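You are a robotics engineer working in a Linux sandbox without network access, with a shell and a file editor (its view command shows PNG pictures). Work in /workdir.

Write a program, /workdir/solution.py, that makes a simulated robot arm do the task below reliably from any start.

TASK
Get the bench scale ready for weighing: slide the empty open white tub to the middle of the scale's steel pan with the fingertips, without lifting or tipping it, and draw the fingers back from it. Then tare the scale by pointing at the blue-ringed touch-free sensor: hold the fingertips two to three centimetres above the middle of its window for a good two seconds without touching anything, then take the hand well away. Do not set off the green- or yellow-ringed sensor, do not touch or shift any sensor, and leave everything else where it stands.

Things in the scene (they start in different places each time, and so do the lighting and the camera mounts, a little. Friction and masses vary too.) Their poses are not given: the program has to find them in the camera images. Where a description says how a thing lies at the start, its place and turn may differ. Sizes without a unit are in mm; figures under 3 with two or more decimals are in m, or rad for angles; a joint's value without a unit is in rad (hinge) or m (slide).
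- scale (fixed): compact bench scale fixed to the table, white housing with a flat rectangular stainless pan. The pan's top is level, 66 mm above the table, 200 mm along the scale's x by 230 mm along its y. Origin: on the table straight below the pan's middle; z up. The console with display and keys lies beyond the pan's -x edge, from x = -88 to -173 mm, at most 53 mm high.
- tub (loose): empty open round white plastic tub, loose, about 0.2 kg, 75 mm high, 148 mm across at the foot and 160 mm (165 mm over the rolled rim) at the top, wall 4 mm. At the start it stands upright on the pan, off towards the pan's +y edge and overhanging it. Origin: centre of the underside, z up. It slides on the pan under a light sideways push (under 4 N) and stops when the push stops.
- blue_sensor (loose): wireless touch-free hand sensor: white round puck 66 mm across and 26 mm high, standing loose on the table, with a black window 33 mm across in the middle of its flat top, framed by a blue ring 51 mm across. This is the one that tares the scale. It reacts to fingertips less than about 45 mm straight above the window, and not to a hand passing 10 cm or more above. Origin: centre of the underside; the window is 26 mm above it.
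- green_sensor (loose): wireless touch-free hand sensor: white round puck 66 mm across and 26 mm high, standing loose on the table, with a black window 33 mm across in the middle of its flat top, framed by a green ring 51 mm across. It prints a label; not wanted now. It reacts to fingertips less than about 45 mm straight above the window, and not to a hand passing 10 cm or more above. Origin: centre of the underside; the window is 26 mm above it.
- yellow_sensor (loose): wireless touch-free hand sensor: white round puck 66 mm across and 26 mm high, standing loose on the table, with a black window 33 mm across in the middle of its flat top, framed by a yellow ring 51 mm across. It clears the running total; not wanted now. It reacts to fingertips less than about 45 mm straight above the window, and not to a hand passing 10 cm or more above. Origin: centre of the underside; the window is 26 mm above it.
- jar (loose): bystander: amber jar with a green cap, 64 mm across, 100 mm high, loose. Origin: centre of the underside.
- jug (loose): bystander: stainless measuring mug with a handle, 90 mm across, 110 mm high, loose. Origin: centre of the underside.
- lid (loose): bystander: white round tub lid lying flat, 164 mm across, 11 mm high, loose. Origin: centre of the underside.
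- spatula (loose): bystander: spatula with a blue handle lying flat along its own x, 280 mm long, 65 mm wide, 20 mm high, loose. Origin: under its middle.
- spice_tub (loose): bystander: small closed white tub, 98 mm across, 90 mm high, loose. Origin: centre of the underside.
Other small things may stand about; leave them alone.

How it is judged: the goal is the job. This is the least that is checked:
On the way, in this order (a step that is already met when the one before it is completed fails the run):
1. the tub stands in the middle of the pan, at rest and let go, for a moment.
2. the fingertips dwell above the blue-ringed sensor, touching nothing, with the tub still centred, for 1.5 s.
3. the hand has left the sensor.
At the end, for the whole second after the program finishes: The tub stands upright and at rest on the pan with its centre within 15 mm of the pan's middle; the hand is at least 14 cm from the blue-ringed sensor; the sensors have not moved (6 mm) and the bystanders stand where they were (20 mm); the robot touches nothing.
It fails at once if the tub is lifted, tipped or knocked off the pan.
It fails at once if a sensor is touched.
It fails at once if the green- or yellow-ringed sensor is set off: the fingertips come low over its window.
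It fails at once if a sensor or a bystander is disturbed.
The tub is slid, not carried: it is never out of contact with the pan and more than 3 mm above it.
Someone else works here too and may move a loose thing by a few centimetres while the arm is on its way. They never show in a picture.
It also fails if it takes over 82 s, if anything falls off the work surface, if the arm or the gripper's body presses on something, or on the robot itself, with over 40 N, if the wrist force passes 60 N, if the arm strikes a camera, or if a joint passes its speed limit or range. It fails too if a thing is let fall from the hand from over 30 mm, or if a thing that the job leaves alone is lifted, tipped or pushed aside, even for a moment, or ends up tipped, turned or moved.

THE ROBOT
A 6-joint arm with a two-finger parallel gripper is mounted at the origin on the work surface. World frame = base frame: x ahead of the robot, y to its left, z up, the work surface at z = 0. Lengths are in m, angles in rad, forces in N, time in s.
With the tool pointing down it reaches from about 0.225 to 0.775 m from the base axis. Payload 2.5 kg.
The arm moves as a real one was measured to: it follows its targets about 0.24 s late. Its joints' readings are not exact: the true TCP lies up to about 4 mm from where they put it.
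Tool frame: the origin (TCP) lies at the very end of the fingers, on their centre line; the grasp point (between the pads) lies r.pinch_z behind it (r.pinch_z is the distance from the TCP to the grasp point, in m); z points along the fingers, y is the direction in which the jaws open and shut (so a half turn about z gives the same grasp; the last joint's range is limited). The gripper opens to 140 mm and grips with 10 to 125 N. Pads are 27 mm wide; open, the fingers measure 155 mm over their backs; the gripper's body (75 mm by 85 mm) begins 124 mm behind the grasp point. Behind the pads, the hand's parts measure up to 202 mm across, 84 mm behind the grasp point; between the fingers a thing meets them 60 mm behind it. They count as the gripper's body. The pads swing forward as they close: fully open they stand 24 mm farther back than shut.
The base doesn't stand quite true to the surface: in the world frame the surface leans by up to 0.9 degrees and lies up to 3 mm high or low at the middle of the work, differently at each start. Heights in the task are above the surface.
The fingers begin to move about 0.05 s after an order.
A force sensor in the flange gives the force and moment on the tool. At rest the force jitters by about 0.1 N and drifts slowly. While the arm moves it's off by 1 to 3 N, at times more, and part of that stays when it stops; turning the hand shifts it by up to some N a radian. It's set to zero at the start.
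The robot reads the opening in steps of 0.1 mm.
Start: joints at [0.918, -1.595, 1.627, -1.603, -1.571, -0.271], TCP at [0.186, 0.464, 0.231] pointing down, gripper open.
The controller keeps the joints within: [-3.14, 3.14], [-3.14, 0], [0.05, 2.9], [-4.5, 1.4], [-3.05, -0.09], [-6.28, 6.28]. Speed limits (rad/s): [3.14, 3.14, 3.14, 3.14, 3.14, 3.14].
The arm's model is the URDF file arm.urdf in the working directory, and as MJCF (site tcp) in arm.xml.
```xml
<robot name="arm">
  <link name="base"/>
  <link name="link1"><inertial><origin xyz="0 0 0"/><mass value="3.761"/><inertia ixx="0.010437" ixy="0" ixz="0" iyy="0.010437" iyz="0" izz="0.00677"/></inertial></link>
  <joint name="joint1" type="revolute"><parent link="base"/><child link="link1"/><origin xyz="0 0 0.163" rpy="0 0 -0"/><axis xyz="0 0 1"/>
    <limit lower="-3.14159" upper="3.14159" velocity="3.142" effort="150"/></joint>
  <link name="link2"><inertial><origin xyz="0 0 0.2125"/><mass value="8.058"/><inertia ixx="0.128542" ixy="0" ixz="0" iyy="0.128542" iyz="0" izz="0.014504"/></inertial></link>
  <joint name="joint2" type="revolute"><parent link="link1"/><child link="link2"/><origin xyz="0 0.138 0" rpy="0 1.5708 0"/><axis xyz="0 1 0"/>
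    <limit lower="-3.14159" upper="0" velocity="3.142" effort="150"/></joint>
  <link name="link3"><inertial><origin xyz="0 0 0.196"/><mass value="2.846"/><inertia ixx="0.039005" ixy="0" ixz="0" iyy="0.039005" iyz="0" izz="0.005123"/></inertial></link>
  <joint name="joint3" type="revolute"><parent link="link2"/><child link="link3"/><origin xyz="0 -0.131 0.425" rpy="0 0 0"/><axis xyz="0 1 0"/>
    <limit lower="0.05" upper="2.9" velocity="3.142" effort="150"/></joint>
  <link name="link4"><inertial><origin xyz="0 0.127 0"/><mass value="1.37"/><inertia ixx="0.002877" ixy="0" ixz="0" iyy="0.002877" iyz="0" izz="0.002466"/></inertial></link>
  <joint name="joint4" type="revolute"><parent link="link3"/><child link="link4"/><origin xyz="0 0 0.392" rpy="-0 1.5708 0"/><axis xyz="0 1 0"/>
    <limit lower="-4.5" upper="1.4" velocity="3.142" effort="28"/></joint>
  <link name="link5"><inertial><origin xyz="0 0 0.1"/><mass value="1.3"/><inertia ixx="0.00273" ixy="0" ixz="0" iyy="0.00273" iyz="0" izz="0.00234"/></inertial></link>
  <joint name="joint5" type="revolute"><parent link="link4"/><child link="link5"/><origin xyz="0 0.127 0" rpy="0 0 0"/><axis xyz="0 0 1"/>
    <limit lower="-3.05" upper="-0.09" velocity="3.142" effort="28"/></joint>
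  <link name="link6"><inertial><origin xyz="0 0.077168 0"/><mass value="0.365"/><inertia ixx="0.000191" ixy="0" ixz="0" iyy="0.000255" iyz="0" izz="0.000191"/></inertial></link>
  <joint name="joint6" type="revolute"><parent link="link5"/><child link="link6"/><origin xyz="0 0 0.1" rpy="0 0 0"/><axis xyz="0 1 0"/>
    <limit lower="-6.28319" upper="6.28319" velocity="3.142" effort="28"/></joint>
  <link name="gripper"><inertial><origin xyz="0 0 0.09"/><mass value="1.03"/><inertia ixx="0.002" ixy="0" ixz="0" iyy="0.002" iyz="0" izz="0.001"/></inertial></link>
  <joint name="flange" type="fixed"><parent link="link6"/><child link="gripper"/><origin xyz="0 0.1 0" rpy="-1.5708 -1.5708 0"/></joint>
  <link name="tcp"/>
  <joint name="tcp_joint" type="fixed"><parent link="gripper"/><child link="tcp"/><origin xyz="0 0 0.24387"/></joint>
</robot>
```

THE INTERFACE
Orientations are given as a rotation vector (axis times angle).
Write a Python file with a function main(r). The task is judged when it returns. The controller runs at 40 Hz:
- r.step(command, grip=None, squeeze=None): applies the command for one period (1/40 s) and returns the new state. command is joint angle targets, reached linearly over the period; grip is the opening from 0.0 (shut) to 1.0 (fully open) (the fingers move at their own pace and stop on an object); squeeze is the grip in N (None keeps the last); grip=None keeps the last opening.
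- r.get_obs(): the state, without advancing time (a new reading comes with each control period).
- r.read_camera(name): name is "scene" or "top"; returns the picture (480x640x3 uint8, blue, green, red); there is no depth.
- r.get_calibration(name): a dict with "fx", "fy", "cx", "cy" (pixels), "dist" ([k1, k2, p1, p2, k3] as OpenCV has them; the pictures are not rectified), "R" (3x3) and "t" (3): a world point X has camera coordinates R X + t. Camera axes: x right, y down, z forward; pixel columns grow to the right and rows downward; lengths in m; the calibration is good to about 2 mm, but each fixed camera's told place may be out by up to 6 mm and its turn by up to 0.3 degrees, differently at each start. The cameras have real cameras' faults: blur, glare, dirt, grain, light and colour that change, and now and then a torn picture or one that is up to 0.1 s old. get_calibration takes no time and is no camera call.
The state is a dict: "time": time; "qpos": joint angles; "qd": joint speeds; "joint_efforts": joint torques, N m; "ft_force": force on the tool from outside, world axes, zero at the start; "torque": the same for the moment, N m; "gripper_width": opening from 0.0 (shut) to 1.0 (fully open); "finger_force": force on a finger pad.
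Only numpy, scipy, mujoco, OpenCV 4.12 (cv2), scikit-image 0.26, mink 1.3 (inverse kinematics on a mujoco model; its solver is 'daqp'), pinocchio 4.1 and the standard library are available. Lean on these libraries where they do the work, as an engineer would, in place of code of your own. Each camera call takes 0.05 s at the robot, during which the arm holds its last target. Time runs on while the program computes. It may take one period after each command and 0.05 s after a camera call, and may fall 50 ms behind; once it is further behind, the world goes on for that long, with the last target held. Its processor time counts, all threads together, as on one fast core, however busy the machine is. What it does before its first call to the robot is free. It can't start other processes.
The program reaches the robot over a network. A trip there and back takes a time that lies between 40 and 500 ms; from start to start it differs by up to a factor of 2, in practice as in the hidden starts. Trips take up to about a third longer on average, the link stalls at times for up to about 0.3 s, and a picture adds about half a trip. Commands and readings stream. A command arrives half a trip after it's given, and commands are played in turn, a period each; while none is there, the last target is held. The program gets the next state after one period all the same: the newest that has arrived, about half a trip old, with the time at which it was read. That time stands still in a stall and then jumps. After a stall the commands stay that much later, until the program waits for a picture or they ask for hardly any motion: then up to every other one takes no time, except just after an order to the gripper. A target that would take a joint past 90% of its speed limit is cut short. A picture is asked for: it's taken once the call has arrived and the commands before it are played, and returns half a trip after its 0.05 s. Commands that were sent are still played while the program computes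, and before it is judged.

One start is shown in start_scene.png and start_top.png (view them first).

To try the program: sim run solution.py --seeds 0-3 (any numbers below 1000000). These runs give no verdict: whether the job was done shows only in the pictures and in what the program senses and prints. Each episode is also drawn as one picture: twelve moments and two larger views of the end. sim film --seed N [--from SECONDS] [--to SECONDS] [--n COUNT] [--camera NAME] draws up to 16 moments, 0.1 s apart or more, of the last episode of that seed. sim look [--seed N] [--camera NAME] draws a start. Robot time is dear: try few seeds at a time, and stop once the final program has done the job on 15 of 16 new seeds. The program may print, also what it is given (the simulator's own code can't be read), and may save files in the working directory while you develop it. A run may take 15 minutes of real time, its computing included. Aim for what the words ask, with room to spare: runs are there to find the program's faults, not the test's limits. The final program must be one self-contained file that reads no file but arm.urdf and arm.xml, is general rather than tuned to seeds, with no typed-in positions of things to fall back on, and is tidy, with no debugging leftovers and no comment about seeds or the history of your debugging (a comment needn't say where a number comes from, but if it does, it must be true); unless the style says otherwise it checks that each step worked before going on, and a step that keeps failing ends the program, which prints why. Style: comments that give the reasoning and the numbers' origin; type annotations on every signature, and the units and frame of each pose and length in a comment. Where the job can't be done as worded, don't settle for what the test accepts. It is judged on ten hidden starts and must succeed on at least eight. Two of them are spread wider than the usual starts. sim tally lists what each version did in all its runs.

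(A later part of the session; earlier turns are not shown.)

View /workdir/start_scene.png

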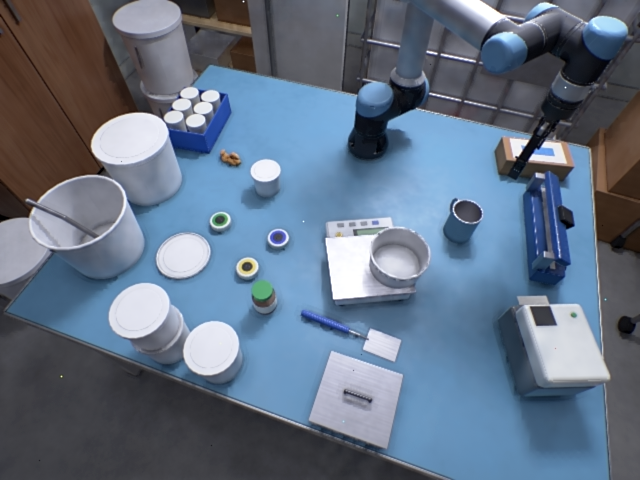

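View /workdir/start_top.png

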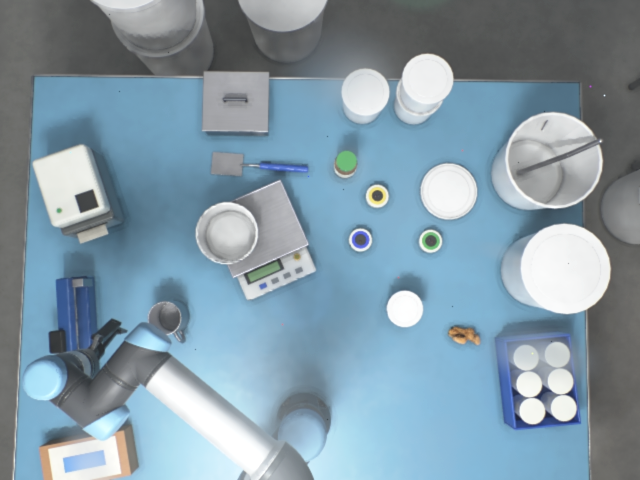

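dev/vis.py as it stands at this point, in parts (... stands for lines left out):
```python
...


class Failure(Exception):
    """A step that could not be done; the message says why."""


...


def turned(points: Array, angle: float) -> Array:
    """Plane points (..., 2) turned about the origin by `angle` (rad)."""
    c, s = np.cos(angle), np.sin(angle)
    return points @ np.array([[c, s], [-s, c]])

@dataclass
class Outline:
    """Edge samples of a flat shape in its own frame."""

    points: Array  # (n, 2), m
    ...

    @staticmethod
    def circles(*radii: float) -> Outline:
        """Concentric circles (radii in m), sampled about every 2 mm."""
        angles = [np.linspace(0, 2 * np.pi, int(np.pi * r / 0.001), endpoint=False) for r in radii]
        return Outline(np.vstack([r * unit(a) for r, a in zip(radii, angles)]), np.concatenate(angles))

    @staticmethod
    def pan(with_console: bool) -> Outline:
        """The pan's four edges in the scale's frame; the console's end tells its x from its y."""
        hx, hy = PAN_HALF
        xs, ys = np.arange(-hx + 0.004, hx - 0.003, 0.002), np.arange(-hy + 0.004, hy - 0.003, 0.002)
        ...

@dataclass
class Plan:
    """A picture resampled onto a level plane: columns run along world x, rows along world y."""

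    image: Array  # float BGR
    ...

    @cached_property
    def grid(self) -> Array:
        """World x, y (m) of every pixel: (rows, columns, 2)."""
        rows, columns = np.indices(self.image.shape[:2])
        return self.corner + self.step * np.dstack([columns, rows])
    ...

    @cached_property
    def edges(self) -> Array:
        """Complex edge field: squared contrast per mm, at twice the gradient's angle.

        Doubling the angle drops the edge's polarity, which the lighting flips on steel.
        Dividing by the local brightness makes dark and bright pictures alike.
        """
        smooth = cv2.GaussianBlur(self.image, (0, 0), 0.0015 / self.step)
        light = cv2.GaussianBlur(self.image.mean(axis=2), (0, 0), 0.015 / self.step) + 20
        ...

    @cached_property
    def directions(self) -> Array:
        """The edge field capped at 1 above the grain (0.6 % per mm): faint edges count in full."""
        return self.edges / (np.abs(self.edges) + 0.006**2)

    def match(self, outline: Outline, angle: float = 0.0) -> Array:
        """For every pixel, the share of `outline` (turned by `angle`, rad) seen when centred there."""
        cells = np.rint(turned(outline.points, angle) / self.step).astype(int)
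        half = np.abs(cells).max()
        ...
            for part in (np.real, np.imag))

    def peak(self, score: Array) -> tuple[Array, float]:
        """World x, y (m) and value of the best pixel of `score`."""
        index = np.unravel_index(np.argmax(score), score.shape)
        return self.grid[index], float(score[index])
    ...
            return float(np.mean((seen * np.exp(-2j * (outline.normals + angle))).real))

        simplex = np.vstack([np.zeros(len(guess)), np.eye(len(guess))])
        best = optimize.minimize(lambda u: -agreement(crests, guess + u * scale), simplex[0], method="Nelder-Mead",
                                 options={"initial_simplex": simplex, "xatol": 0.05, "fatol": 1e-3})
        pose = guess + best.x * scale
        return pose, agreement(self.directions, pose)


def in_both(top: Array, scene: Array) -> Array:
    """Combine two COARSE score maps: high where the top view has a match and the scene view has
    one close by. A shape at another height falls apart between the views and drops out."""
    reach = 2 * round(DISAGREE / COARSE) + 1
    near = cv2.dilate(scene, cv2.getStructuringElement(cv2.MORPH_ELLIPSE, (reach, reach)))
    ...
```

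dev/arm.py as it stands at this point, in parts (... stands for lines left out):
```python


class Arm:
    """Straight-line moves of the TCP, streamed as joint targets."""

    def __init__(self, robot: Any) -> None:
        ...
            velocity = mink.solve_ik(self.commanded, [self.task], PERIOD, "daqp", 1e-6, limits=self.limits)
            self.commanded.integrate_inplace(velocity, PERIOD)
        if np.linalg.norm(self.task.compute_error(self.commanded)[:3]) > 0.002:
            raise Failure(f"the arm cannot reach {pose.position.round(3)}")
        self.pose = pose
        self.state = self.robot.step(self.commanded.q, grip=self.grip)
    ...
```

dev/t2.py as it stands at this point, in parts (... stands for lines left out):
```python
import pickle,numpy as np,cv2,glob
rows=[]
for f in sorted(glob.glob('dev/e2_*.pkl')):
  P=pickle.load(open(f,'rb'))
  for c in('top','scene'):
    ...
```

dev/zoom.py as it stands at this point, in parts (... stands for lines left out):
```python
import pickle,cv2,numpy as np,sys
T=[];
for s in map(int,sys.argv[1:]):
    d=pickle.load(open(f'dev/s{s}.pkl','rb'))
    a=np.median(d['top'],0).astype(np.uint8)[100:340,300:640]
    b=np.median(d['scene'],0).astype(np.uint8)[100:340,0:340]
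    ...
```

```bash
cd /workdir; cat > solution.py <<'E'
"""Centre the tub on the scale's pan, then tare the scale at the blue-ringed sensor.

1. Find the tub, the pan and the sensors by matching their known outlines in plan views.
2. Show the shut fingertips to both cameras and correct the calibrations by what they see.
   As told, the cameras are off by up to 15 mm and the table's height by up to 8 mm, which is
   too much for a 15 mm circle and a 20 to 30 mm gap. Touching the table to find its height is
   no option: the arm is so stiff and answers so late that a touch at 3 mm/s gave 40 N.
3. Push the tub's wall with the two parted fingertips, which hold it like a V-block.
4. Triangulate the blue sensor, hold the shut fingertips over it, withdraw and check it all.

Lengths are in m and angles in rad. "World" is the robot's base frame.
"""

from __future__ import annotations

from dataclasses import dataclass
from functools import cached_property
from typing import Any

import cv2
import mink
import mujoco
import numpy as np
from scipy import ndimage, optimize
from scipy.spatial.transform import Rotation, Slerp

Array = np.ndarray

# ---- Sizes from the task sheet (m; a Z is a height above the table) ----
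PAN_Z = 0.066
PAN_HALF = np.array([0.100, 0.115])  # along the scale's x and y
CONSOLE_END = -0.173  # along the scale's x
TUB_HEIGHT = 0.075
TUB_FOOT_R, TUB_TOP_R, TUB_RIM_R = 0.074, 0.080, 0.0825
RIM_Z = PAN_Z + TUB_HEIGHT
SENSOR_Z = 0.026
WINDOW_R, RING_R, SENSOR_R = 0.0165, 0.0255, 0.033
JUG_R, JUG_Z = 0.045, 0.110
FULL_OPENING = 0.140
PAD_HALF_WIDTH = 0.0135  # along the tool's x

# ---- Sizes read off camera pictures (m) ----
PAD_THICKNESS = 0.007  # one fingertip, along the tool's y
JUG_HANDLE_REACH = 0.080  # from the jug's axis

# ---- Vision ----
# Searched area (world x, y in m): what the arm reaches ahead of its base.
BENCH_MIDDLE, BENCH_HALF = np.array([0.48, 0.0]), np.array([0.36, 0.60])
COARSE, FINE = 0.003, 0.0015  # m per plan-view pixel; a camera pixel covers about 0.003 m
# How far an uncorrected camera may misplace a thing (m): 6 mm, plus 0.3 degrees over 1.7 m,
# plus the 4 mm by which the joint readings misplace the TCP.
CAMERA_ERROR = 0.019
SEEN = 0.6  # least share of an outline to count as found; a clear view gives 0.75 to 0.99
MOVED_AT_MOST = 0.07  # m; how far to search for a thing that was moved "a few centimetres"

# ---- Motion ----
PERIOD = 1 / 40  # s
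TRAVEL_Z = 0.19  # world z of the TCP (m): 49 mm over the tub's rim, 164 mm over the sensors
TRAVEL_SPEED, NEAR_SPEED, PUSH_SPEED = 0.30, 0.09, 0.03  # mean speeds, m/s
TURN_SPEED = 0.9  # mean, rad/s
FORCE_LIMIT = 15.0  # N; the tub slides under 4 N and the sensor errs by some 3 N on the move
# Leaning this far and turned this far from the outward direction (rad), the arm leaves the
# fingertips, and the table ahead of them, in view of both cameras.
SHOW_LEAN, SHOW_TURN = np.radians(50), np.radians(-45)

# ---- The push ----
PUSH_OPENING = 0.080  # m; the tips meet the wall 31 degrees either side, so the tub self-centres
PUSH_LEAN = np.radians(22)  # the tips lead, so that the fingers clear the overhanging rim
# Height of the contact over the pan (m). Tipping from here would take a friction above 2.
PUSH_HEIGHT = 0.034
# How far the pads stand back from the TCP at PUSH_OPENING (m): they swing on an arc, so
# roughly 24 mm times the square of the share of the full opening.
PAD_SETBACK = 0.024 * (PUSH_OPENING / FULL_OPENING) ** 2
STAND_OFF = 0.025  # m between the tips and the wall on the way down and up; the rim takes 7 mm
CENTRED = 0.006  # m; push again beyond this, well inside the 15 mm asked for
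STILL_CENTRED = 0.010  # m; for later checks, so that measuring noise alone undoes nothing

# ---- The tare ----
POINT_GAP = 0.025  # m over the window: the middle of "two to three centimetres"
DWELL = 2.6  # s; "a good two seconds"
ON_WINDOW = 0.006  # m; pointing further than this from the window's middle is done again


class Failure(Exception):
    """A step that could not be done; the message says why."""


def unit(angle: float | Array) -> Array:
    """Level unit vector(s) at `angle` (rad from world x)."""
    return np.stack([np.cos(angle), np.sin(angle)], axis=-1)


def bearing(vector: Array) -> float | Array:
    """Angle (rad from world x) of the level part of one or more vectors."""
    return np.arctan2(vector[..., 1], vector[..., 0])


def turned(points: Array, angle: float) -> Array:
    """Plane points (..., 2) turned about the origin by `angle` (rad)."""
    c, s = np.cos(angle), np.sin(angle)
    return points @ np.array([[c, s], [-s, c]])


def apart(a: Array, b: Array) -> float:
    """Level distance (m) between two world places (m)."""
    return float(np.linalg.norm(a[:2] - b[:2]))


def disc(radius: float) -> Array:
    """A round structuring element of `radius` (m) for COARSE plans."""
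    return cv2.getStructuringElement(cv2.MORPH_ELLIPSE, (2 * round(radius / COARSE) + 1,) * 2)


@dataclass
class Pose:
    """A pose of the tool frame in the world, as the joint readings give it."""

    position: Array  # m
    rotation: Rotation

    def at_height(self, z: float) -> Pose:
        """The same pose moved to world height `z` (m)."""
        return Pose(np.array([*self.position[:2], z]), self.rotation)


# ======================================== Vision ========================================


@dataclass
class Outline:
    """Edge samples of a flat shape in its own frame."""

    points: Array  # (n, 2), m
    normals: Array  # (n,), rad

    @staticmethod
    def circles(*radii: float) -> Outline:
        """Concentric circles (radii in m), sampled about every 2 mm."""
        angles = [np.linspace(0, 2 * np.pi, int(2 * np.pi * r / 0.002), endpoint=False) for r in radii]
        return Outline(np.vstack([r * unit(a) for r, a in zip(radii, angles)]), np.concatenate(angles))

    @staticmethod
    def pan(with_console: bool) -> Outline:
        """The pan's four edges in the scale's frame; the console's end tells its x from its y."""
        hx, hy = PAN_HALF
        xs, ys = np.arange(-hx, hx, 0.002)[2:-1], np.arange(-hy, hy, 0.002)[2:-1]
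        ends = [hx, -hx, CONSOLE_END] if with_console else [hx, -hx]
        across = [np.column_stack([np.full_like(ys, x), ys]) for x in ends]
        along = [np.column_stack([xs, np.full_like(xs, y)]) for y in (hy, -hy)]
        normals = np.repeat([0.0, np.pi / 2], [len(ys) * len(across), len(xs) * len(along)])
        return Outline(np.vstack(across + along), normals)


@dataclass
class Plan:
    """A picture resampled onto a level plane: columns run along world x, rows along world y."""

    image: Array  # float, blue-green-red
    corner: Array  # world x, y (m) of pixel (0, 0)
    step: float  # m per pixel

    @cached_property
    def grid(self) -> Array:
        """World x, y (m) of every pixel: (rows, columns, 2)."""
        rows, columns = np.indices(self.image.shape[:2])
        return self.corner + self.step * np.dstack([columns, rows])

    @cached_property
    def edges(self) -> Array:
        """Complex edge field: squared contrast per mm, at twice the gradient's angle.

        Doubling the angle drops the edge's polarity, which the lighting flips on steel.
        Dividing by the local brightness makes dark and bright pictures alike.
        """
        smooth = cv2.GaussianBlur(self.image, (0, 0), 0.0015 / self.step)
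        light = cv2.GaussianBlur(self.image.mean(axis=2), (0, 0), 0.015 / self.step) + 20
        per_mm = 1 / (8 * 1000 * self.step)  # Sobel's gain is 8
        gx, gy = (cv2.Sobel(smooth, cv2.CV_32F, *axis, scale=per_mm) for axis in ((1, 0), (0, 1)))
        return ((gx * gx - gy * gy).mean(axis=2) + 2j * (gx * gy).mean(axis=2)) / light**2

    @cached_property
    def directions(self) -> Array:
        """The edge field capped at 1 above the grain (0.6 % per mm): faint edges count in full."""
        return self.edges / (np.abs(self.edges) + 0.006**2)

    @cached_property
    def bare_table(self) -> Array:
        """Mask of the pixels with the table's blue tint; Otsu's threshold follows the light's colour."""
        blue, _, red = cv2.GaussianBlur(self.image, (0, 0), 1.0).transpose(2, 0, 1)
        tint = np.clip(400 * (blue - red) / (blue + 20), 0, 255).astype(np.uint8)
        return cv2.threshold(tint, 0, 1, cv2.THRESH_OTSU)[1]

    def distance(self, point: Array) -> Array:
        """Every pixel's distance (m) from the world place `point` (m)."""
        return np.linalg.norm(self.grid - point[:2], axis=2)

    def peak(self, score: Array) -> tuple[Array, float]:
        """World x, y (m) and value of the best pixel of `score`."""
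        index = np.unravel_index(np.argmax(score), score.shape)
        return self.grid[index], float(score[index])

    def match(self, outline: Outline, angle: float = 0.0) -> Array:
        """For every pixel, the share of `outline` (turned by `angle`, rad) seen when centred there."""
        cells = np.rint(turned(outline.points, angle) / self.step).astype(int)
        half = np.abs(cells).max()
        kernel = np.zeros((2 * half + 1,) * 2, np.complex64)
        np.add.at(kernel, (cells[:, 1] + half, cells[:, 0] + half), np.exp(2j * (outline.normals + angle)))
        return sum(cv2.filter2D(part(self.directions).astype(np.float32), -1, part(kernel) / len(cells),
                                borderType=cv2.BORDER_CONSTANT) for part in (np.real, np.imag))

    def fit(self, outline: Outline, guess: Array) -> tuple[Array, float]:
        """Sub-pixel pose of `outline` near `guess` (world x, y in m, optionally a yaw in rad),
        and the share of the outline that is seen there."""
        strength = np.abs(self.edges)
        # A softer cap than in `directions` keeps the crest of each edge, yet tames glints.
        crests = self.edges / (strength + 1e-9) * np.log1p(strength / 0.012**2)
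        scale = np.array([0.002, 0.002, 0.015])[:len(guess)]  # first steps of the search: m, m, rad

        def agreement(field: Array, pose: Array) -> float:
            angle = pose[2] if len(pose) > 2 else 0.0
            cells = (pose[:2] + turned(outline.points, angle) - self.corner) / self.step
            seen = ndimage.map_coordinates(field, cells.T[::-1], order=1)
            return float(np.mean((seen * np.exp(-2j * (outline.normals + angle))).real))

        simplex = np.vstack([np.zeros(len(guess)), np.eye(len(guess))])
        best = optimize.minimize(lambda u: -agreement(crests, guess + u * scale), simplex[0],
                                 method="Nelder-Mead",
                                 options={"initial_simplex": simplex, "xatol": 0.05, "fatol": 1e-3})
        pose = guess + best.x * scale
        return pose, agreement(self.directions, pose)


class Camera:
    """A fixed camera whose told pose is corrected by sightings of the fingertips."""

    def __init__(self, calibration: dict[str, Any]) -> None:
        c = calibration
        self.lens = np.array([[c["fx"], 0, c["cx"]], [0, c["fy"], c["cy"]], [0, 0, 1]])
        self.distortion = np.asarray(c["dist"], float)
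        self.told_rotation = np.asarray(c["R"], float)  # world to camera axes
        self.told_centre = -self.told_rotation.T @ np.asarray(c["t"], float)  # world, m
        self.rotation, self.centre = self.told_rotation, self.told_centre
        # Pairs of a world position (m) and the direction, in camera axes, in which it was seen.
        self.sightings: list[tuple[Array, Array]] = []

    def ray(self, point: Array) -> Array:
        """Unit vector (world axes) from the camera to the world position `point` (m)."""
        return (point - self.centre) / np.linalg.norm(point - self.centre)

    def correct(self, true: Array, seen: Array) -> None:
        """Refit the camera's pose, given that the world position `true` appeared at `seen` (m)."""
        self.sightings.append((true, self.rotation @ self.ray(seen)))

        def posed(u: Array) -> tuple[Array, Array]:
            # `u` counts standard deviations, taken as half of the task sheet's 0.3 degrees and
            # of its 6 mm (camera) and 4 mm (TCP) together.
            turn = Rotation.from_rotvec(u[:3] * np.radians(0.15)).as_matrix()
            return turn @ self.told_rotation, self.told_centre + u[3:] * 0.004

        def misfit(u: Array) -> Array:
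            rotation, centre = posed(u)
            misses = [np.cross(rotation @ (point - centre), ray) for point, ray in self.sightings]
            return np.concatenate([u, np.ravel(misses) / 0.0007])  # a sighting is good to 1/4 pixel

        self.rotation, self.centre = posed(optimize.least_squares(misfit, np.zeros(6)).x)


@dataclass
class View:
    """A picture and its camera. Later corrections of the camera apply to it too."""

    image: Array  # float, blue-green-red
    camera: Camera

    def plan(self, z: float, middle: Array, half: float | Array, step: float) -> Plan:
        """The plane at world height `z`, within `half` of the world place `middle`, in pixels
        of size `step` (all m)."""
        camera, corner = self.camera, middle[:2] - half
        to_camera = camera.rotation @ np.column_stack([[step, 0, 0], [0, step, 0], [*corner, z] - camera.centre])
        size = tuple(round(n) + 1 for n in np.broadcast_to(2 * half / step, 2))
        maps = cv2.initUndistortRectifyMap(camera.lens, camera.distortion, np.linalg.inv(to_camera),
                                           np.eye(3), size, cv2.CV_32FC1)
        image = cv2.remap(self.image, *maps, cv2.INTER_CUBIC, borderMode=cv2.BORDER_REPLICATE)
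        return Plan(np.clip(image, 0, 255), corner, step)


@dataclass
class Views:
    """What the two cameras saw at one stop. The top one is sharper and less often blocked."""

    top: View
    scene: View

    def plans(self, z: float, middle: Array, half: float | Array) -> tuple[Plan, Plan]:
        """COARSE plans (top, scene) at world height `z`, within `half` of `middle` (all m)."""
        return self.top.plan(z, middle, half, COARSE), self.scene.plan(z, middle, half, COARSE)

    def height(self, in_top: Array, in_scene: Array, z: float) -> float:
        """World height (m) of a thing that the cameras place at these world x, y (m) on the
        plane at height `z` (m): the level at which their two rays pass closest."""
        slopes = [(place - view.camera.centre[:2]) / (z - view.camera.centre[2])
                  for place, view in ((in_top, self.top), (in_scene, self.scene))]
        spread = slopes[0] - slopes[1]
        return z + float((in_scene - in_top) @ spread / (spread @ spread))


def in_both(top: Array, scene: Array) -> Array:
    """Combine two COARSE score maps: high where the top view has a match and the scene view has
    one close by. A shape at another height falls apart between the views and drops out."""
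    near = cv2.dilate(scene, disc(CAMERA_ERROR))
    return (top + np.minimum(top, near) + near) / 3


def find_circle(views: Views, radius: float, z: float, middle: Array, half: float | Array) -> tuple[Array, float]:
    """Rough world x, y and score of the best level circle of `radius` at world height `z`,
    within `half` of the world place `middle` (all m)."""
    top, scene = views.plans(z, middle, half)
    outline = Outline.circles(radius)
    return top.peak(in_both(top.match(outline), scene.match(outline)))


def fit_circles(view: View, radii: tuple[float, ...], z: float, near: Array, reach: float) -> tuple[Array, float]:
    """World x, y and score of concentric circles of `radii` at world height `z`, within `reach`
    of the world place `near` (all m)."""
    plan = view.plan(z, near, reach + max(radii) + 0.015, FINE)
    outline = Outline.circles(*radii)
    guess, _ = plan.peak(plan.match(outline) * (plan.distance(near) < reach))
    return plan.fit(outline, guess)


def find_pan(views: Views, tub: Array, z: float) -> tuple[Array, float]:
    """World x, y (m) and score of the middle of the pan, at world height `z` (m), on which the
    tub stands at the world place `tub` (m)."""
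    top, scene = views.plans(z, tub, 0.30)
    whole, pan = Outline.pan(with_console=True), Outline.pan(with_console=False)
    candidates = []
    for yaw in np.radians(np.arange(-90, 90, 3)):  # the console lies on the robot's side
        under_tub = (np.abs(turned(top.grid - tub[:2], -yaw)) < PAN_HALF).all(axis=2)
        place, score = top.peak(in_both(top.match(whole, yaw), scene.match(pan, yaw)) * under_tub)
        candidates.append((score, *place, yaw))
    guess = np.array(max(candidates)[1:])
    # Only the top view refines it: from the side the housing's edges run close to the pan's.
    pose, score = views.top.plan(z, guess, 0.18, FINE).fit(pan, guess)
    return pose[:2], score


def find_sensor(view: View, colour: str, z: float) -> Array | None:
    """World x, y (m) of the window, at world height `z` (m), with a `colour` ring, if in view."""
    plan = view.plan(z, BENCH_MIDDLE, BENCH_HALF, COARSE)
    blue, green, red = plan.image.transpose(2, 0, 1) / (plan.image.max(axis=2) + 20)
    # The blue ring has as little green as red, unlike the blue table.
    tint = np.maximum(0, {"blue": blue - green - np.abs(green - red),
                          "green": green - np.maximum(blue, red),
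                          "yellow": np.minimum(green, red) - blue}[colour])
    radius = COARSE * np.hypot(*np.mgrid[-12:13, -12:13])

    def zone(inner: float, outer: float) -> Array:
        kernel = ((radius >= inner) & (radius < outer)).astype(np.float32)
        return cv2.filter2D(tint, -1, kernel / kernel.sum())

    # The colour must be in the ring only: that tells a sensor from the jar's green cap.
    ringed = zone(WINDOW_R, RING_R) - np.maximum(zone(0, WINDOW_R - COARSE), zone(RING_R + COARSE, SENSOR_R))
    guess, strength = plan.peak(np.maximum(ringed, 0) * plan.match(Outline.circles(WINDOW_R, RING_R, SENSOR_R)))
    place, score = fit_circles(view, (WINDOW_R, RING_R), z, guess, 0.005)
    # In sample pictures a sensor's strength was over 0.11 even in glare, all else under 0.025.
    return place if strength > 0.04 and score > SEEN else None


def find_fingertips(view: View, pose: Pose) -> tuple[Array, float]:
    """World position (m), at the TCP's own height, at which the TCP appears in `view` with the
    shut hand at `pose`, and how well the fingertips' dark silhouette correlates there."""
    step, half, length = 0.0005, 0.045, 0.022  # m: pixel, template's half side, matched length of finger
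    tcp, centre = pose.position, view.camera.centre
    side = 2 * round(half / step) + 1

    def silhouette(back: float) -> Array:
        """Signed distance (m, positive outside) from the outline of the fingers' last `back` m."""
        corners = tcp + pose.rotation.apply([[x, y, z] for x in (-PAD_HALF_WIDTH, PAD_HALF_WIDTH)
                                             for y in (-PAD_THICKNESS, PAD_THICKNESS) for z in (0, -back)])
        on_plane = centre + (corners - centre) * ((tcp[2] - centre[2]) / (corners[:, 2:] - centre[2]))
        cells = np.rint((on_plane[:, :2] - tcp[:2] + half) / step).astype(np.int32)
        inside = cv2.fillConvexPoly(np.zeros((side, side), np.uint8), cv2.convexHull(cells), 1)
        return step * (ndimage.distance_transform_edt(1 - inside) - ndimage.distance_transform_edt(inside))

    outside = silhouette(0.060)
    window = (silhouette(length - 0.007) < 0.007).astype(np.float32)
    plan = view.plan(tcp[2], tcp, half + CAMERA_ERROR + 0.004, step)
    blue = np.ascontiguousarray(plan.image[:, :, 0])  # black fingers stand out best in blue
    results = []
    # Blur and exposure thin or thicken a dark shape; left free, that does not shift its end.
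    for thinning in (-0.0005, 0.0, 0.0005, 0.001, 0.0015, 0.002):
        template = np.tanh((outside + thinning) / 0.002).astype(np.float32)
        scores = np.nan_to_num(cv2.matchTemplate(blue, template, cv2.TM_CCOEFF_NORMED, mask=window), posinf=0)
        _, score, _, cell = cv2.minMaxLoc(scores)
        results.append((score, *cell))
    score, *cell = max(results)
    return np.array([*(plan.corner + half + step * np.array(cell)), tcp[2]]), score


def showing_spots(views: Views, thing: Array, behind: float) -> list[Array]:
    """Up to three world x, y (m), best first, at which to show the fingertips: in front of a
    plain background, near the world place `thing` (m) and at least `behind` (m) short of it."""
    top, scene = views.plans(TRAVEL_Z, BENCH_MIDDLE, BENCH_HALF)
    around = disc(0.03).astype(np.float32)
    clutter = sum(cv2.filter2D(layer.astype(np.float32), -1, around / around.sum())
                  for layer in (np.abs(top.directions) ** 2, np.abs(scene.directions) ** 2, 1 - top.bare_table))
    ahead = np.sum((thing[:2] - top.grid) * unit(bearing(top.grid) + SHOW_TURN), axis=2)
    reach = top.distance(np.zeros(2))
    # Between these distances from the base the leaning wrist is neither cramped nor stretched.
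    allowed = (ahead > behind) & (reach > 0.42) & (reach < 0.68)
    merit = np.where(allowed, -top.distance(thing) - 0.5 * clutter, -np.inf)  # 10 % clutter costs 5 cm
    spots = []
    while len(spots) < 3 and np.isfinite(merit).any():
        spots.append(top.peak(merit)[0])
        merit[top.distance(spots[-1]) < 0.05] = -np.inf
    return spots


def towards_bulk(view: View, place: Array) -> float:
    """Bearing (rad) from the world `place` (m) to the nearest big thing, such as a bucket.
    Whatever is narrower than 18 cm here is too low to meet the wide part of the hand."""
    plan = view.plan(0.0, place, 0.36, COARSE)
    bulk = cv2.morphologyEx(1 - plan.bare_table, cv2.MORPH_OPEN, disc(0.09))
    nearest, _ = plan.peak(np.where(bulk, -plan.distance(place), -np.inf))
    return float(bearing(nearest - place[:2]))


# ======================================== Motion ========================================


class Arm:
    """Straight-line moves of the TCP, streamed as joint targets."""

    def __init__(self, robot: Any) -> None:
        model = mujoco.MjModel.from_xml_path("arm.xml")
        self.task = mink.FrameTask("tcp", "site", position_cost=1.0, orientation_cost=0.3)
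        self.limits = [mink.ConfigurationLimit(model)]
        self.robot = robot
        self.state = robot.get_obs()
        self.commanded = mink.Configuration(model, np.array(self.state["qpos"]))
        self.reading = mink.Configuration(model)
        self.target = self.measured()
        self.opening = FULL_OPENING  # m

    def measured(self) -> Pose:
        """The tool's pose in the newest reading."""
        self.reading.update(np.array(self.state["qpos"]))
        tool = self.reading.get_transform_frame_to_world("tcp", "site")
        return Pose(tool.translation(), Rotation.from_matrix(tool.rotation().as_matrix()))

    def facing(self, heading: float, lean: float = 0.0) -> Rotation:
        """Fingers down, leaning by `lean` so that the tips lead towards `heading` (rad from world
        x), jaws across that. Of the two half turns, the nearer that keeps the last joint mid-range."""
        def cost(option: Rotation) -> float:
            change = self.target.rotation.inv() * option
            return change.magnitude() + np.pi * (abs(self.commanded.q[5] + change.as_rotvec()[2]) > 3.5)

        hand = Rotation.from_euler("ZYX", [heading, -lean, np.pi])
        return min((hand, hand * Rotation.from_euler("z", np.pi)), key=cost)

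    def command(self, pose: Pose) -> None:
        """Send one period's joint targets for `pose`, which must lie close to the last target."""
        self.task.set_target(mink.SE3.from_rotation_and_translation(
            mink.SO3.from_matrix(pose.rotation.as_matrix()), pose.position))
        for _ in range(2):  # Newton steps; two are plenty from the neighbouring pose
            velocity = mink.solve_ik(self.commanded, [self.task], PERIOD, "daqp", 1e-6, limits=self.limits)
            self.commanded.integrate_inplace(velocity, PERIOD)
        if np.linalg.norm(self.task.compute_error(self.commanded)[:3]) > 0.002:
            raise Failure(f"the arm cannot reach {pose.position.round(3)}")
        self.target = pose
        self.state = self.robot.step(self.commanded.q, grip=self.opening / FULL_OPENING)

    def move(self, goal: Pose, speed: float, guarded: bool = False) -> None:
        """Go straight to `goal` at a mean `speed` (m/s), starting and stopping smoothly.
        A `guarded` move ends the job if the hand meets something firm."""
        start, rest_force = self.target, np.array(self.state["ft_force"])
        angle = (goal.rotation * start.rotation.inv()).magnitude()
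        distance = np.linalg.norm(goal.position - start.position)
        # The square root keeps short moves under 1.5 m/s^2: the profile peaks at 6 d / T^2.
        duration = max(distance / speed, angle / TURN_SPEED, 2 * np.sqrt(distance), 0.2)
        turn = Slerp([0, 1], Rotation.concatenate([start.rotation, goal.rotation]))
        for u in np.linspace(0, 1, round(duration / PERIOD) + 1)[1:]:
            share = u * u * (3 - 2 * u)
            self.command(Pose(start.position + share * (goal.position - start.position), turn(share)))
            if guarded and np.linalg.norm(self.state["ft_force"] - rest_force) > FORCE_LIMIT:
                raise Failure(f"the hand met something firm near {self.target.position.round(3)}")

    def settle(self) -> None:
        """Hold the target until the lagging arm is within 0.5 mm of it and the jaws are set."""
        for _ in range(round(4.0 / PERIOD)):
            self.command(self.target)
            arrived = np.linalg.norm(self.measured().position - self.target.position) < 0.0005
            if arrived and abs(self.state["gripper_width"] * FULL_OPENING - self.opening) < 0.003:
                return
        raise Failure(f"the hand does not settle at {self.target.position.round(3)}")

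    def hold(self, seconds: float) -> None:
        """Keep still for `seconds` by the robot's own clock."""
        end = self.state["time"] + seconds
        while self.state["time"] < end:
            self.command(self.target)

    def rise(self) -> None:
        """Go straight up to the travel height."""
        if self.target.position[2] < TRAVEL_Z:
            self.move(self.target.at_height(TRAVEL_Z), 2 * NEAR_SPEED)


# ======================================== The job ========================================


def push_position(tub: Array, heading: float, gap: float) -> Array:
    """World position (m) of the TCP that puts both fingertips `gap` (m) short of the wall of a tub
    whose underside's centre is at the world position `tub` (m), to push towards `heading` (rad)."""
    wall = TUB_FOOT_R + (TUB_TOP_R - TUB_FOOT_R) * PUSH_HEIGHT / TUB_HEIGHT
    # What touches is each pad's leading inner corner; the TCP lies off it by these two amounts.
    back = PAD_HALF_WIDTH * np.cos(PUSH_LEAN) - PAD_SETBACK * np.sin(PUSH_LEAN)
    down = PAD_HALF_WIDTH * np.sin(PUSH_LEAN) + PAD_SETBACK * np.cos(PUSH_LEAN)
    behind = np.sqrt(wall**2 - (PUSH_OPENING / 2) ** 2) + back + gap
    return tub + [*(-behind * unit(heading)), PUSH_HEIGHT - down]


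def approach_heading(views: Views, tub: Array, direct: float) -> float:
    """The heading (rad) nearest to `direct` on which the fingers come down clear of the jug, the
    one loose thing by the scale that is taller than the push. `tub` is a world position (m)."""
    jug, score = find_circle(views, JUG_R, tub[2] - PAN_Z + JUG_Z, push_position(tub, direct, STAND_OFF), 0.20)
    if score < SEEN:
        return direct

    def clearance(heading: float) -> float:
        # Below the jug's rim the fingers fill about 30 mm behind the TCP and 55 mm either side.
        outline = np.array([[x, y] for x in (0, -0.03) for y in (-0.055, -0.03, 0, 0.03, 0.055)])
        fingers = push_position(tub, heading, STAND_OFF)[:2] + turned(outline, heading)
        return float(np.linalg.norm(fingers - jug, axis=1).min())

    # Up to 35 degrees off, the fingers still hold the tub while they swing round behind it.
    headings = direct + np.radians(sorted(range(-35, 36, 5), key=abs))
    heading = max(headings, key=lambda h: min(clearance(h), JUG_HANDLE_REACH + 0.01))
    if clearance(heading) < JUG_R + 0.005:
        raise Failure("the jug stands where the fingers must go")
    return heading


class Job:
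    """The steps of the task, and what has been measured so far."""

    def __init__(self, robot: Any) -> None:
        self.robot = robot
        self.arm = Arm(robot)
        self.home = self.arm.target  # from here the arm hides nothing of the work
        self.cameras = {name: Camera(robot.get_calibration(name)) for name in ("top", "scene")}
        self.overview = self.look()  # the newest pictures taken from home
        # World positions (m): the centre of the tub's underside, and the middle of the pan's top.
        self.tub, self.pan = np.zeros(3), np.zeros(3)

    def say(self, text: str) -> None:
        """Print a line of progress with the robot's time."""
        print(f"{self.arm.state['time']:5.1f} s  {text}")

    def view(self, name: str) -> View:
        """Camera `name`'s picture: the median of three drops a torn one and some of the grain."""
        a, b, c = (self.robot.read_camera(name) for _ in range(3))
        return View(np.clip(c, np.minimum(a, b), np.maximum(a, b)).astype(np.float32), self.cameras[name])

    def look(self) -> Views:
        """Come to rest and take both cameras' pictures."""
        self.arm.settle()
        return Views(self.view("top"), self.view("scene"))

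    def go_home(self) -> None:
        """Withdraw to the starting place and take a new overview."""
        self.arm.rise()
        self.arm.move(Pose(self.home.position, self.arm.facing(bearing(self.home.position))), TRAVEL_SPEED)
        self.overview = self.look()

    def calibrate_near(self, thing: Array, behind: float) -> Views:
        """Show the fingertips at least `behind` (m) short of the world place `thing` (m) and
        correct both cameras. Returns the last pictures, in which `thing` is not hidden."""
        self.arm.opening = 0.0
        waiting = {"top", "scene"}
        for spot in showing_spots(self.overview, thing, behind):
            rotation = self.arm.facing(bearing(spot) + SHOW_TURN, SHOW_LEAN)
            self.arm.move(Pose(np.array([*spot, TRAVEL_Z]), rotation), TRAVEL_SPEED)
            views = self.look()
            for name in sorted(waiting):
                view = getattr(views, name)
                seen, score = find_fingertips(view, self.arm.target)
                shift = apart(seen, self.arm.target.position)
                self.say(f"{name} camera: fingertips {1000 * shift:.1f} mm off, correlation {score:.2f}")
                # Once corrected anywhere, a camera is good to a few mm all over the bench.
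                if score > 0.9 and shift < (0.007 if view.camera.sightings else CAMERA_ERROR + 0.003):
                    view.camera.correct(self.arm.target.position, seen)
                    waiting.remove(name)
            if not waiting:
                return views
        if any(not self.cameras[name].sightings for name in waiting):
            raise Failure(f"the fingertips cannot be made out by: {', '.join(sorted(waiting))}")
        self.say("keeping the earlier correction")
        return self.look()

    def survey(self) -> None:
        """Find the tub, correct the cameras beside it, and measure the tub and the pan."""
        for _ in range(3):
            rough, score = find_circle(self.overview, TUB_RIM_R, RIM_Z, BENCH_MIDDLE, BENCH_HALF)
            if score > SEEN:
                break
            self.overview = self.look()
        else:
            raise Failure("the tub is not to be seen")
        self.calibrate_near(rough, 0.0)
        views = self.overview
        (in_top, _), (in_scene, _) = (fit_circles(view, (TUB_RIM_R,), RIM_Z, rough, 2 * CAMERA_ERROR)
                                      for view in (views.top, views.scene))
        rim_z = views.height(in_top, in_scene, RIM_Z)
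        if abs(rim_z - RIM_Z) > 0.015:  # the table is off by up to 8 mm and the TCP by 4 mm
            raise Failure("the cameras disagree about the tub")
        pan_z = rim_z - TUB_HEIGHT
        self.tub = np.array([*fit_circles(views.top, (TUB_RIM_R,), rim_z, in_top, 0.01)[0], pan_z])
        pan, score = find_pan(views, self.tub, pan_z)
        if score < 0.45:  # the tub hides about a quarter of the pan's outline
            raise Failure("the scale's pan is not to be seen")
        self.pan = np.array([*pan, pan_z])
        self.say(f"pan at {self.pan.round(4)}, tub at {self.tub.round(4)}")

    def track_tub(self, views: Views) -> bool:
        """Update the tub's place from `views`; tell whether either camera saw it."""
        rim_z = self.tub[2] + TUB_HEIGHT
        fits = [fit_circles(view, (TUB_RIM_R,), rim_z, self.tub, MOVED_AT_MOST) for view in (views.top, views.scene)]
        best, best_score = max(fits, key=lambda fit: fit[1])
        if best_score < SEEN:
            return False
        agreeing = [place for place, score in fits if score > SEEN and apart(place, best) < 0.005]
        self.tub = np.array([*np.mean(agreeing, axis=0), self.tub[2]])
        return True

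    def find_tub_again(self) -> None:
        """Update the tub's place, withdrawing if the arm hides it."""
        if not self.track_tub(self.look()):
            self.go_home()
            if not self.track_tub(self.overview):
                raise Failure("the tub is no longer to be seen")

    def tub_stayed(self, tolerance: float) -> bool:
        """Look again; False if the tub is seen over `tolerance` (m) from where it was."""
        before = self.tub
        self.track_tub(self.look())
        if apart(before, self.tub) > tolerance:
            self.say(f"the tub has been moved by {1000 * apart(before, self.tub):.0f} mm")
        return apart(before, self.tub) <= tolerance

    def push_once(self) -> None:
        """Push the tub to the pan's middle and draw back, unless it is moved in the meantime."""
        arm = self.arm
        heading = approach_heading(self.overview, self.tub, bearing(self.pan - self.tub))
        ready = Pose(push_position(self.tub, heading, STAND_OFF), arm.facing(heading, PUSH_LEAN))
        arm.opening = PUSH_OPENING
        arm.move(ready.at_height(TRAVEL_Z), TRAVEL_SPEED)
        if not self.tub_stayed(0.005):
            return
        arm.move(ready, NEAR_SPEED, guarded=True)
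        if self.tub_stayed(0.010):
            arm.move(Pose(push_position(self.tub, heading, 0.0), ready.rotation), PUSH_SPEED, guarded=True)
            heading = bearing(self.pan - self.tub)
            rotation = arm.facing(heading, PUSH_LEAN)
            arm.move(Pose(push_position(self.pan, heading, 0.0), rotation), PUSH_SPEED, guarded=True)
            arm.settle()  # or the lagging arm would turn back short of the end
            arm.move(Pose(push_position(self.pan, heading, STAND_OFF), rotation), NEAR_SPEED)
            self.tub = self.pan
        arm.rise()
        self.find_tub_again()

    def centre_tub(self) -> None:
        """Push until the cameras see the tub in the middle of the pan."""
        for _ in range(5):
            self.push_once()
            self.say(f"tub {1000 * apart(self.tub, self.pan):.1f} mm from the pan's middle")
            if apart(self.tub, self.pan) < CENTRED:
                return
        if apart(self.tub, self.pan) > STILL_CENTRED:
            raise Failure("the tub does not come to the middle of the pan")

    def blue_in_overview(self, z: float) -> Array:
        """World x, y (m) of the blue sensor's window, at world height `z` (m), seen from home."""
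        for _ in range(2):
            place = find_sensor(self.overview.top, "blue", z)
            if place is not None:
                return place
            self.go_home()
        raise Failure("the blue-ringed sensor is not to be seen")

    def window_height(self, looks: list[Views], near: Array) -> float:
        """World height (m) of the sensors' windows around the world place `near` (m).

        Every sensor that both cameras make out has a say, since glare can wipe one out. The table
        leans, so the further ones count less: 0.1 m off, the lean matches the noise of 1 mm.
        """
        heights, weights = [], []
        for views in looks:
            for colour in ("blue", "green", "yellow"):
                in_top = find_sensor(views.top, colour, SENSOR_Z)
                if in_top is None:
                    continue
                in_scene, score = fit_circles(views.scene, (WINDOW_R, RING_R), SENSOR_Z, in_top, 0.015)
                if score > 0.85:  # half-hidden rings would bias the height
                    heights.append(views.height(in_top, in_scene, SENSOR_Z))
                    weights.append(1 / (0.1**2 + apart(in_top, near) ** 2))
        # The pan's height, measured the same way, stands in if no sensor can.
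        heights.append(self.pan[2] - PAN_Z + SENSOR_Z)
        weights.append(0.3 / (0.1**2 + apart(self.pan, near) ** 2))
        return float(np.average(heights, weights=weights))

    def point_at_blue(self) -> Array:
        """Hold the fingertips over the blue sensor; returns the window's world position (m) aimed at."""
        arm = self.arm
        rough = self.blue_in_overview(SENSOR_Z)
        views = self.calibrate_near(rough, 0.07)
        z = self.window_height([self.overview, views], rough)
        place = find_sensor(views.top, "blue", z)
        window = np.array([*(self.blue_in_overview(z) if place is None else place), z])
        # The shut hand is much wider across its jaws, so its thin side faces the nearest bucket.
        rotation = arm.facing(towards_bulk(self.overview.top, window))
        for _ in range(3):
            self.say(f"blue window at {window.round(4)}")
            pointing = Pose(window + [0, 0, POINT_GAP], rotation)
            arm.move(pointing.at_height(TRAVEL_Z), TRAVEL_SPEED)
            if (moved := self.blue_moved_to(window)) is None:
                arm.move(pointing, NEAR_SPEED, guarded=True)
                arm.settle()
                arm.hold(DWELL)
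                arm.rise()
                return window
            window = moved
        raise Failure("the blue-ringed sensor does not stay in one place")

    def blue_moved_to(self, window: Array) -> Array | None:
        """The window's new world position (m) if the scene camera, which still sees under the
        hand, finds it well away from `window` (m)."""
        self.arm.settle()
        place = find_sensor(self.view("scene"), "blue", window[2])
        if place is None or not ON_WINDOW < apart(place, window) < MOVED_AT_MOST:
            return None
        return np.array([*place, window[2]])

    def run(self) -> None:
        """Do the job, and do again what someone else has undone in the meantime."""
        self.survey()
        self.centre_tub()
        for _ in range(3):
            window = self.point_at_blue()
            self.go_home()
            if not self.track_tub(self.overview):
                raise Failure("the tub is no longer to be seen")
            off_pan, off_window = apart(self.tub, self.pan), apart(self.blue_in_overview(window[2]), window)
            self.say(f"check: tub {1000 * off_pan:.1f} mm off, pointed {1000 * off_window:.1f} mm off")
            if off_pan > STILL_CENTRED:
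                self.centre_tub()
            elif off_window <= ON_WINDOW:
                return
        raise Failure("the tub or the sensor keeps ending up out of place")


def main(r: Any) -> None:
    """Run the job on the robot `r`; if a step cannot be done, say why and lift the hand clear."""
    cv2.setNumThreads(1)  # all threads' time is charged, so more of them gain nothing
    job = Job(r)
    try:
        job.run()
        job.say("done: the tub is centred and the scale is tared")
    except Failure as failure:
        job.say(f"stopped: {failure}")
        job.arm.rise()
E
cat > dev/t3.py <<'E'
import sys,pickle,glob,time; sys.path.insert(0,'.')
from solution import *
cv2.setNumThreads(1)
np.set_printoptions(precision=1,suppress=True,sign=' ',floatmode='fixed')
for f in sorted(glob.glob('dev/e2_*.pkl')):
  P=pickle.load(open(f,'rb'))
  for c in('top','scene'):
    o=[];cam=Camera(P[c+'_cal'])
    for S in P['shots']:
        p,R=S['pose'];t=time.time();s,sc=find_fingertips(View(np.mean(S[c],0).astype('f'),cam),Pose(p,Rotation.from_matrix(R)))
        o.append(f'{(s-p)[:2]*1e3} {sc:.2f}')
    print(c,*o,time.time()-t,sep=' | ')
T=[]
for s in range(24):
    d=pickle.load(open(f'dev/s{s}.pkl','rb'))
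    V=Views(*[View(np.median(d[c],0).astype('f'),Camera(d[c+'_cal'])) for c in('top','scene')])
    tub,sc=find_circle(V,TUB_RIM_R,RIM_Z,BENCH_MIDDLE,BENCH_HALF); pan,ps=find_pan(V,tub,PAN_Z); b=find_sensor(V.top,'blue',SENSOR_Z)
    tub=np.array([*tub,PAN_Z]);dr=bearing(pan-tub[:2])
    jug=find_circle(V, JUG_R, JUG_Z, push_position(tub, dr, STAND_OFF), 0.20)
    s1=showing_spots(V,tub,0);s2=showing_spots(V,b,.07);tb=towards_bulk(V.top,b)
    print(s,f'{sc:.2f} {ps:.2f} jug',jug[0]*1e3,f'{jug[1]:.2f} dev {np.degrees(approach_heading(V,tub,dr)-dr):.0f} bulk {np.degrees(tb):.0f}',s1[0]*1e3,s2[0]*1e3,f'{apart(s2[0],b):.2f}')
    if s%2==1 or s==8:
      for pl in V.plans(TRAVEL_Z,BENCH_MIDDLE,BENCH_HALF):
        im=pl.image.astype('u1').copy()
        if len(T)%2==0: im[pl.bare_table==0,1]//=2
        for k,q in enumerate(s1+s2): cv2.circle(im,tuple(((q-pl.corner)/pl.step).astype(int).tolist()),8 if k%3==0 else 3,(0,0,255) if k<3 else (0,255,255),1)
        T.append(im)
cv2.imwrite('dev/z.png',np.vstack([np.hstack(T[i:i+8]) for i in (0,8,16)]))
E
python dev/t3.py
```

View /workdir/dev/z.png

```text
top | [-3.0  9.0] 0.98 | [-4.5 10.0] 0.93 | [-4.5  9.5] 0.90 | [  6.0  16.0] 0.49 | 0.10252952575683594
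scene | [-13.5   2.5] 0.73 | [ 5.5 -0.5] 1.00 | [ 5.5  2.0] 0.97 | [ 5.5  2.0] 0.97 | 0.10089802742004395
top | [ 0.5 -2.5] 0.96 | [-2.5 -1.5] 0.94 | [-6.0 -2.5] 0.82 | [-1.5 12.0] 0.47 | 0.0935814380645752
scene | [-4.5 -1.0] 0.94 | [-5.5 -2.5] 1.00 | [-4.5 -3.5] 0.98 | [-5.0 -3.5] 0.96 | 0.09942150115966797
top | [ 9.5  0.0] 0.99 | [ 7.5 -1.0] 0.76 | [ 7.0 -2.0] 0.87 | [  2.0  23.0] 0.42 | 0.09379959106445312
scene | [ 4.0  2.5] 0.90 | [ 2.0  4.0] 0.99 | [ 1.5  5.5] 0.99 | [ 1.5  5.5] 0.96 | 0.08817267417907715
0 0.94 0.76 jug [ 592.4  175.2] 0.60 dev 0 bulk -52 [ 585.0  309.0] [ 402.0 -165.0] 0.11
1 0.77 0.74 jug [ 336.7  352.1] 0.82 dev -30 bulk -135 [ 510.0  381.0] [ 471.0 -153.0] 0.11
2 0.93 0.71 jug [ 527.3  165.7] 0.57 dev 0 bulk -66 [ 570.0  312.0] [ 573.0 -171.0] 0.11
3 0.92 0.77 jug [ 318.6  351.4] 0.84 dev 0 bulk -110 [ 366.0  207.0] [ 534.0 -315.0] 0.11
4 0.87 0.79 jug [ 592.1  198.4] 0.55 dev 0 bulk 100 [ 597.0  315.0] [498.0 -57.0] 0.13
5 0.95 0.75 jug [ 317.8  374.6] 0.63 dev 0 bulk 90 [ 543.0  333.0] [513.0 -66.0] 0.09
6 0.83 0.77 jug [ 582.2  185.7] 0.52 dev 0 bulk 93 [ 459.0  258.0] [435.0 -75.0] 0.10
7 0.95 0.73 jug [ 498.1  235.2] 0.58 dev 0 bulk 90 [ 531.0  357.0] [495.0 -69.0] 0.09
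8 0.93 0.74 jug [ 542.3  254.0] 0.56 dev 0 bulk 87 [ 465.0  336.0] [ 453.0 -117.0] 0.09
9 0.95 0.70 jug [ 313.6  339.6] 0.69 dev -5 bulk 0 [ 510.0  372.0] [657.0 -87.0] 0.10
10 0.82 0.79 jug [ 585.4  163.9] 0.58 dev 0 bulk 82 [ 468.0  264.0] [480.0 -69.0] 0.09
11 0.86 0.63 jug [ 303.4  381.8] 0.59 dev 0 bulk -90 [ 393.0  285.0] [ 504.0 -273.0] 0.09
12 0.83 0.81 jug [ 510.8  262.3] 0.49 dev 0 bulk 94 [ 438.0  363.0] [540.0 -30.0] 0.09
13 0.90 0.79 jug [ 334.2  330.5] 0.61 dev 0 bulk 103 [ 555.0  357.0] [ 636.0 -108.0] 0.09
14 0.94 0.76 jug [ 511.1  206.2] 0.61 dev -10 bulk 97 [ 411.0  228.0] [414.0 -72.0] 0.10
15 0.88 0.83 jug [ 547.5  236.0] 0.61 dev -25 bulk 88 [ 552.0  393.0] [507.0 -54.0] 0.09
16 0.90 0.78 jug [ 546.4  199.9] 0.59 dev 0 bulk 83 [ 534.0  297.0] [ 432.0 -150.0] 0.10
17 0.88 0.76 jug [ 534.7  164.3] 0.53 dev 0 bulk -94 [ 546.0  285.0] [ 459.0 -105.0] 0.21
18 0.79 0.74 jug [ 581.5  230.6] 0.60 dev 0 bulk -45 [ 486.0  402.0] [ 378.0 -186.0] 0.10
19 0.88 0.68 jug [ 527.6  272.0] 0.65 dev 35 bulk -84 [ 513.0  357.0] [ 318.0 -339.0] 0.15
20 0.84 0.79 jug [ 340.8  359.7] 0.83 dev 0 bulk -99 [ 390.0  252.0] [ 489.0 -276.0] 0.12
21 0.92 0.72 jug [ 561.4  234.5] 0.54 dev 0 bulk -117 [ 585.0  342.0] [ 429.0 -411.0] 0.12
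22 0.90 0.70 jug [ 304.2  411.5] 0.65 dev 0 bulk -108 [ 474.0  297.0] [ 492.0 -342.0] 0.12
23 0.92 0.86 jug [ 312.2  352.4] 0.82 dev 0 bulk -18 [ 393.0  261.0] [ 615.0   15.0] 0.14
```

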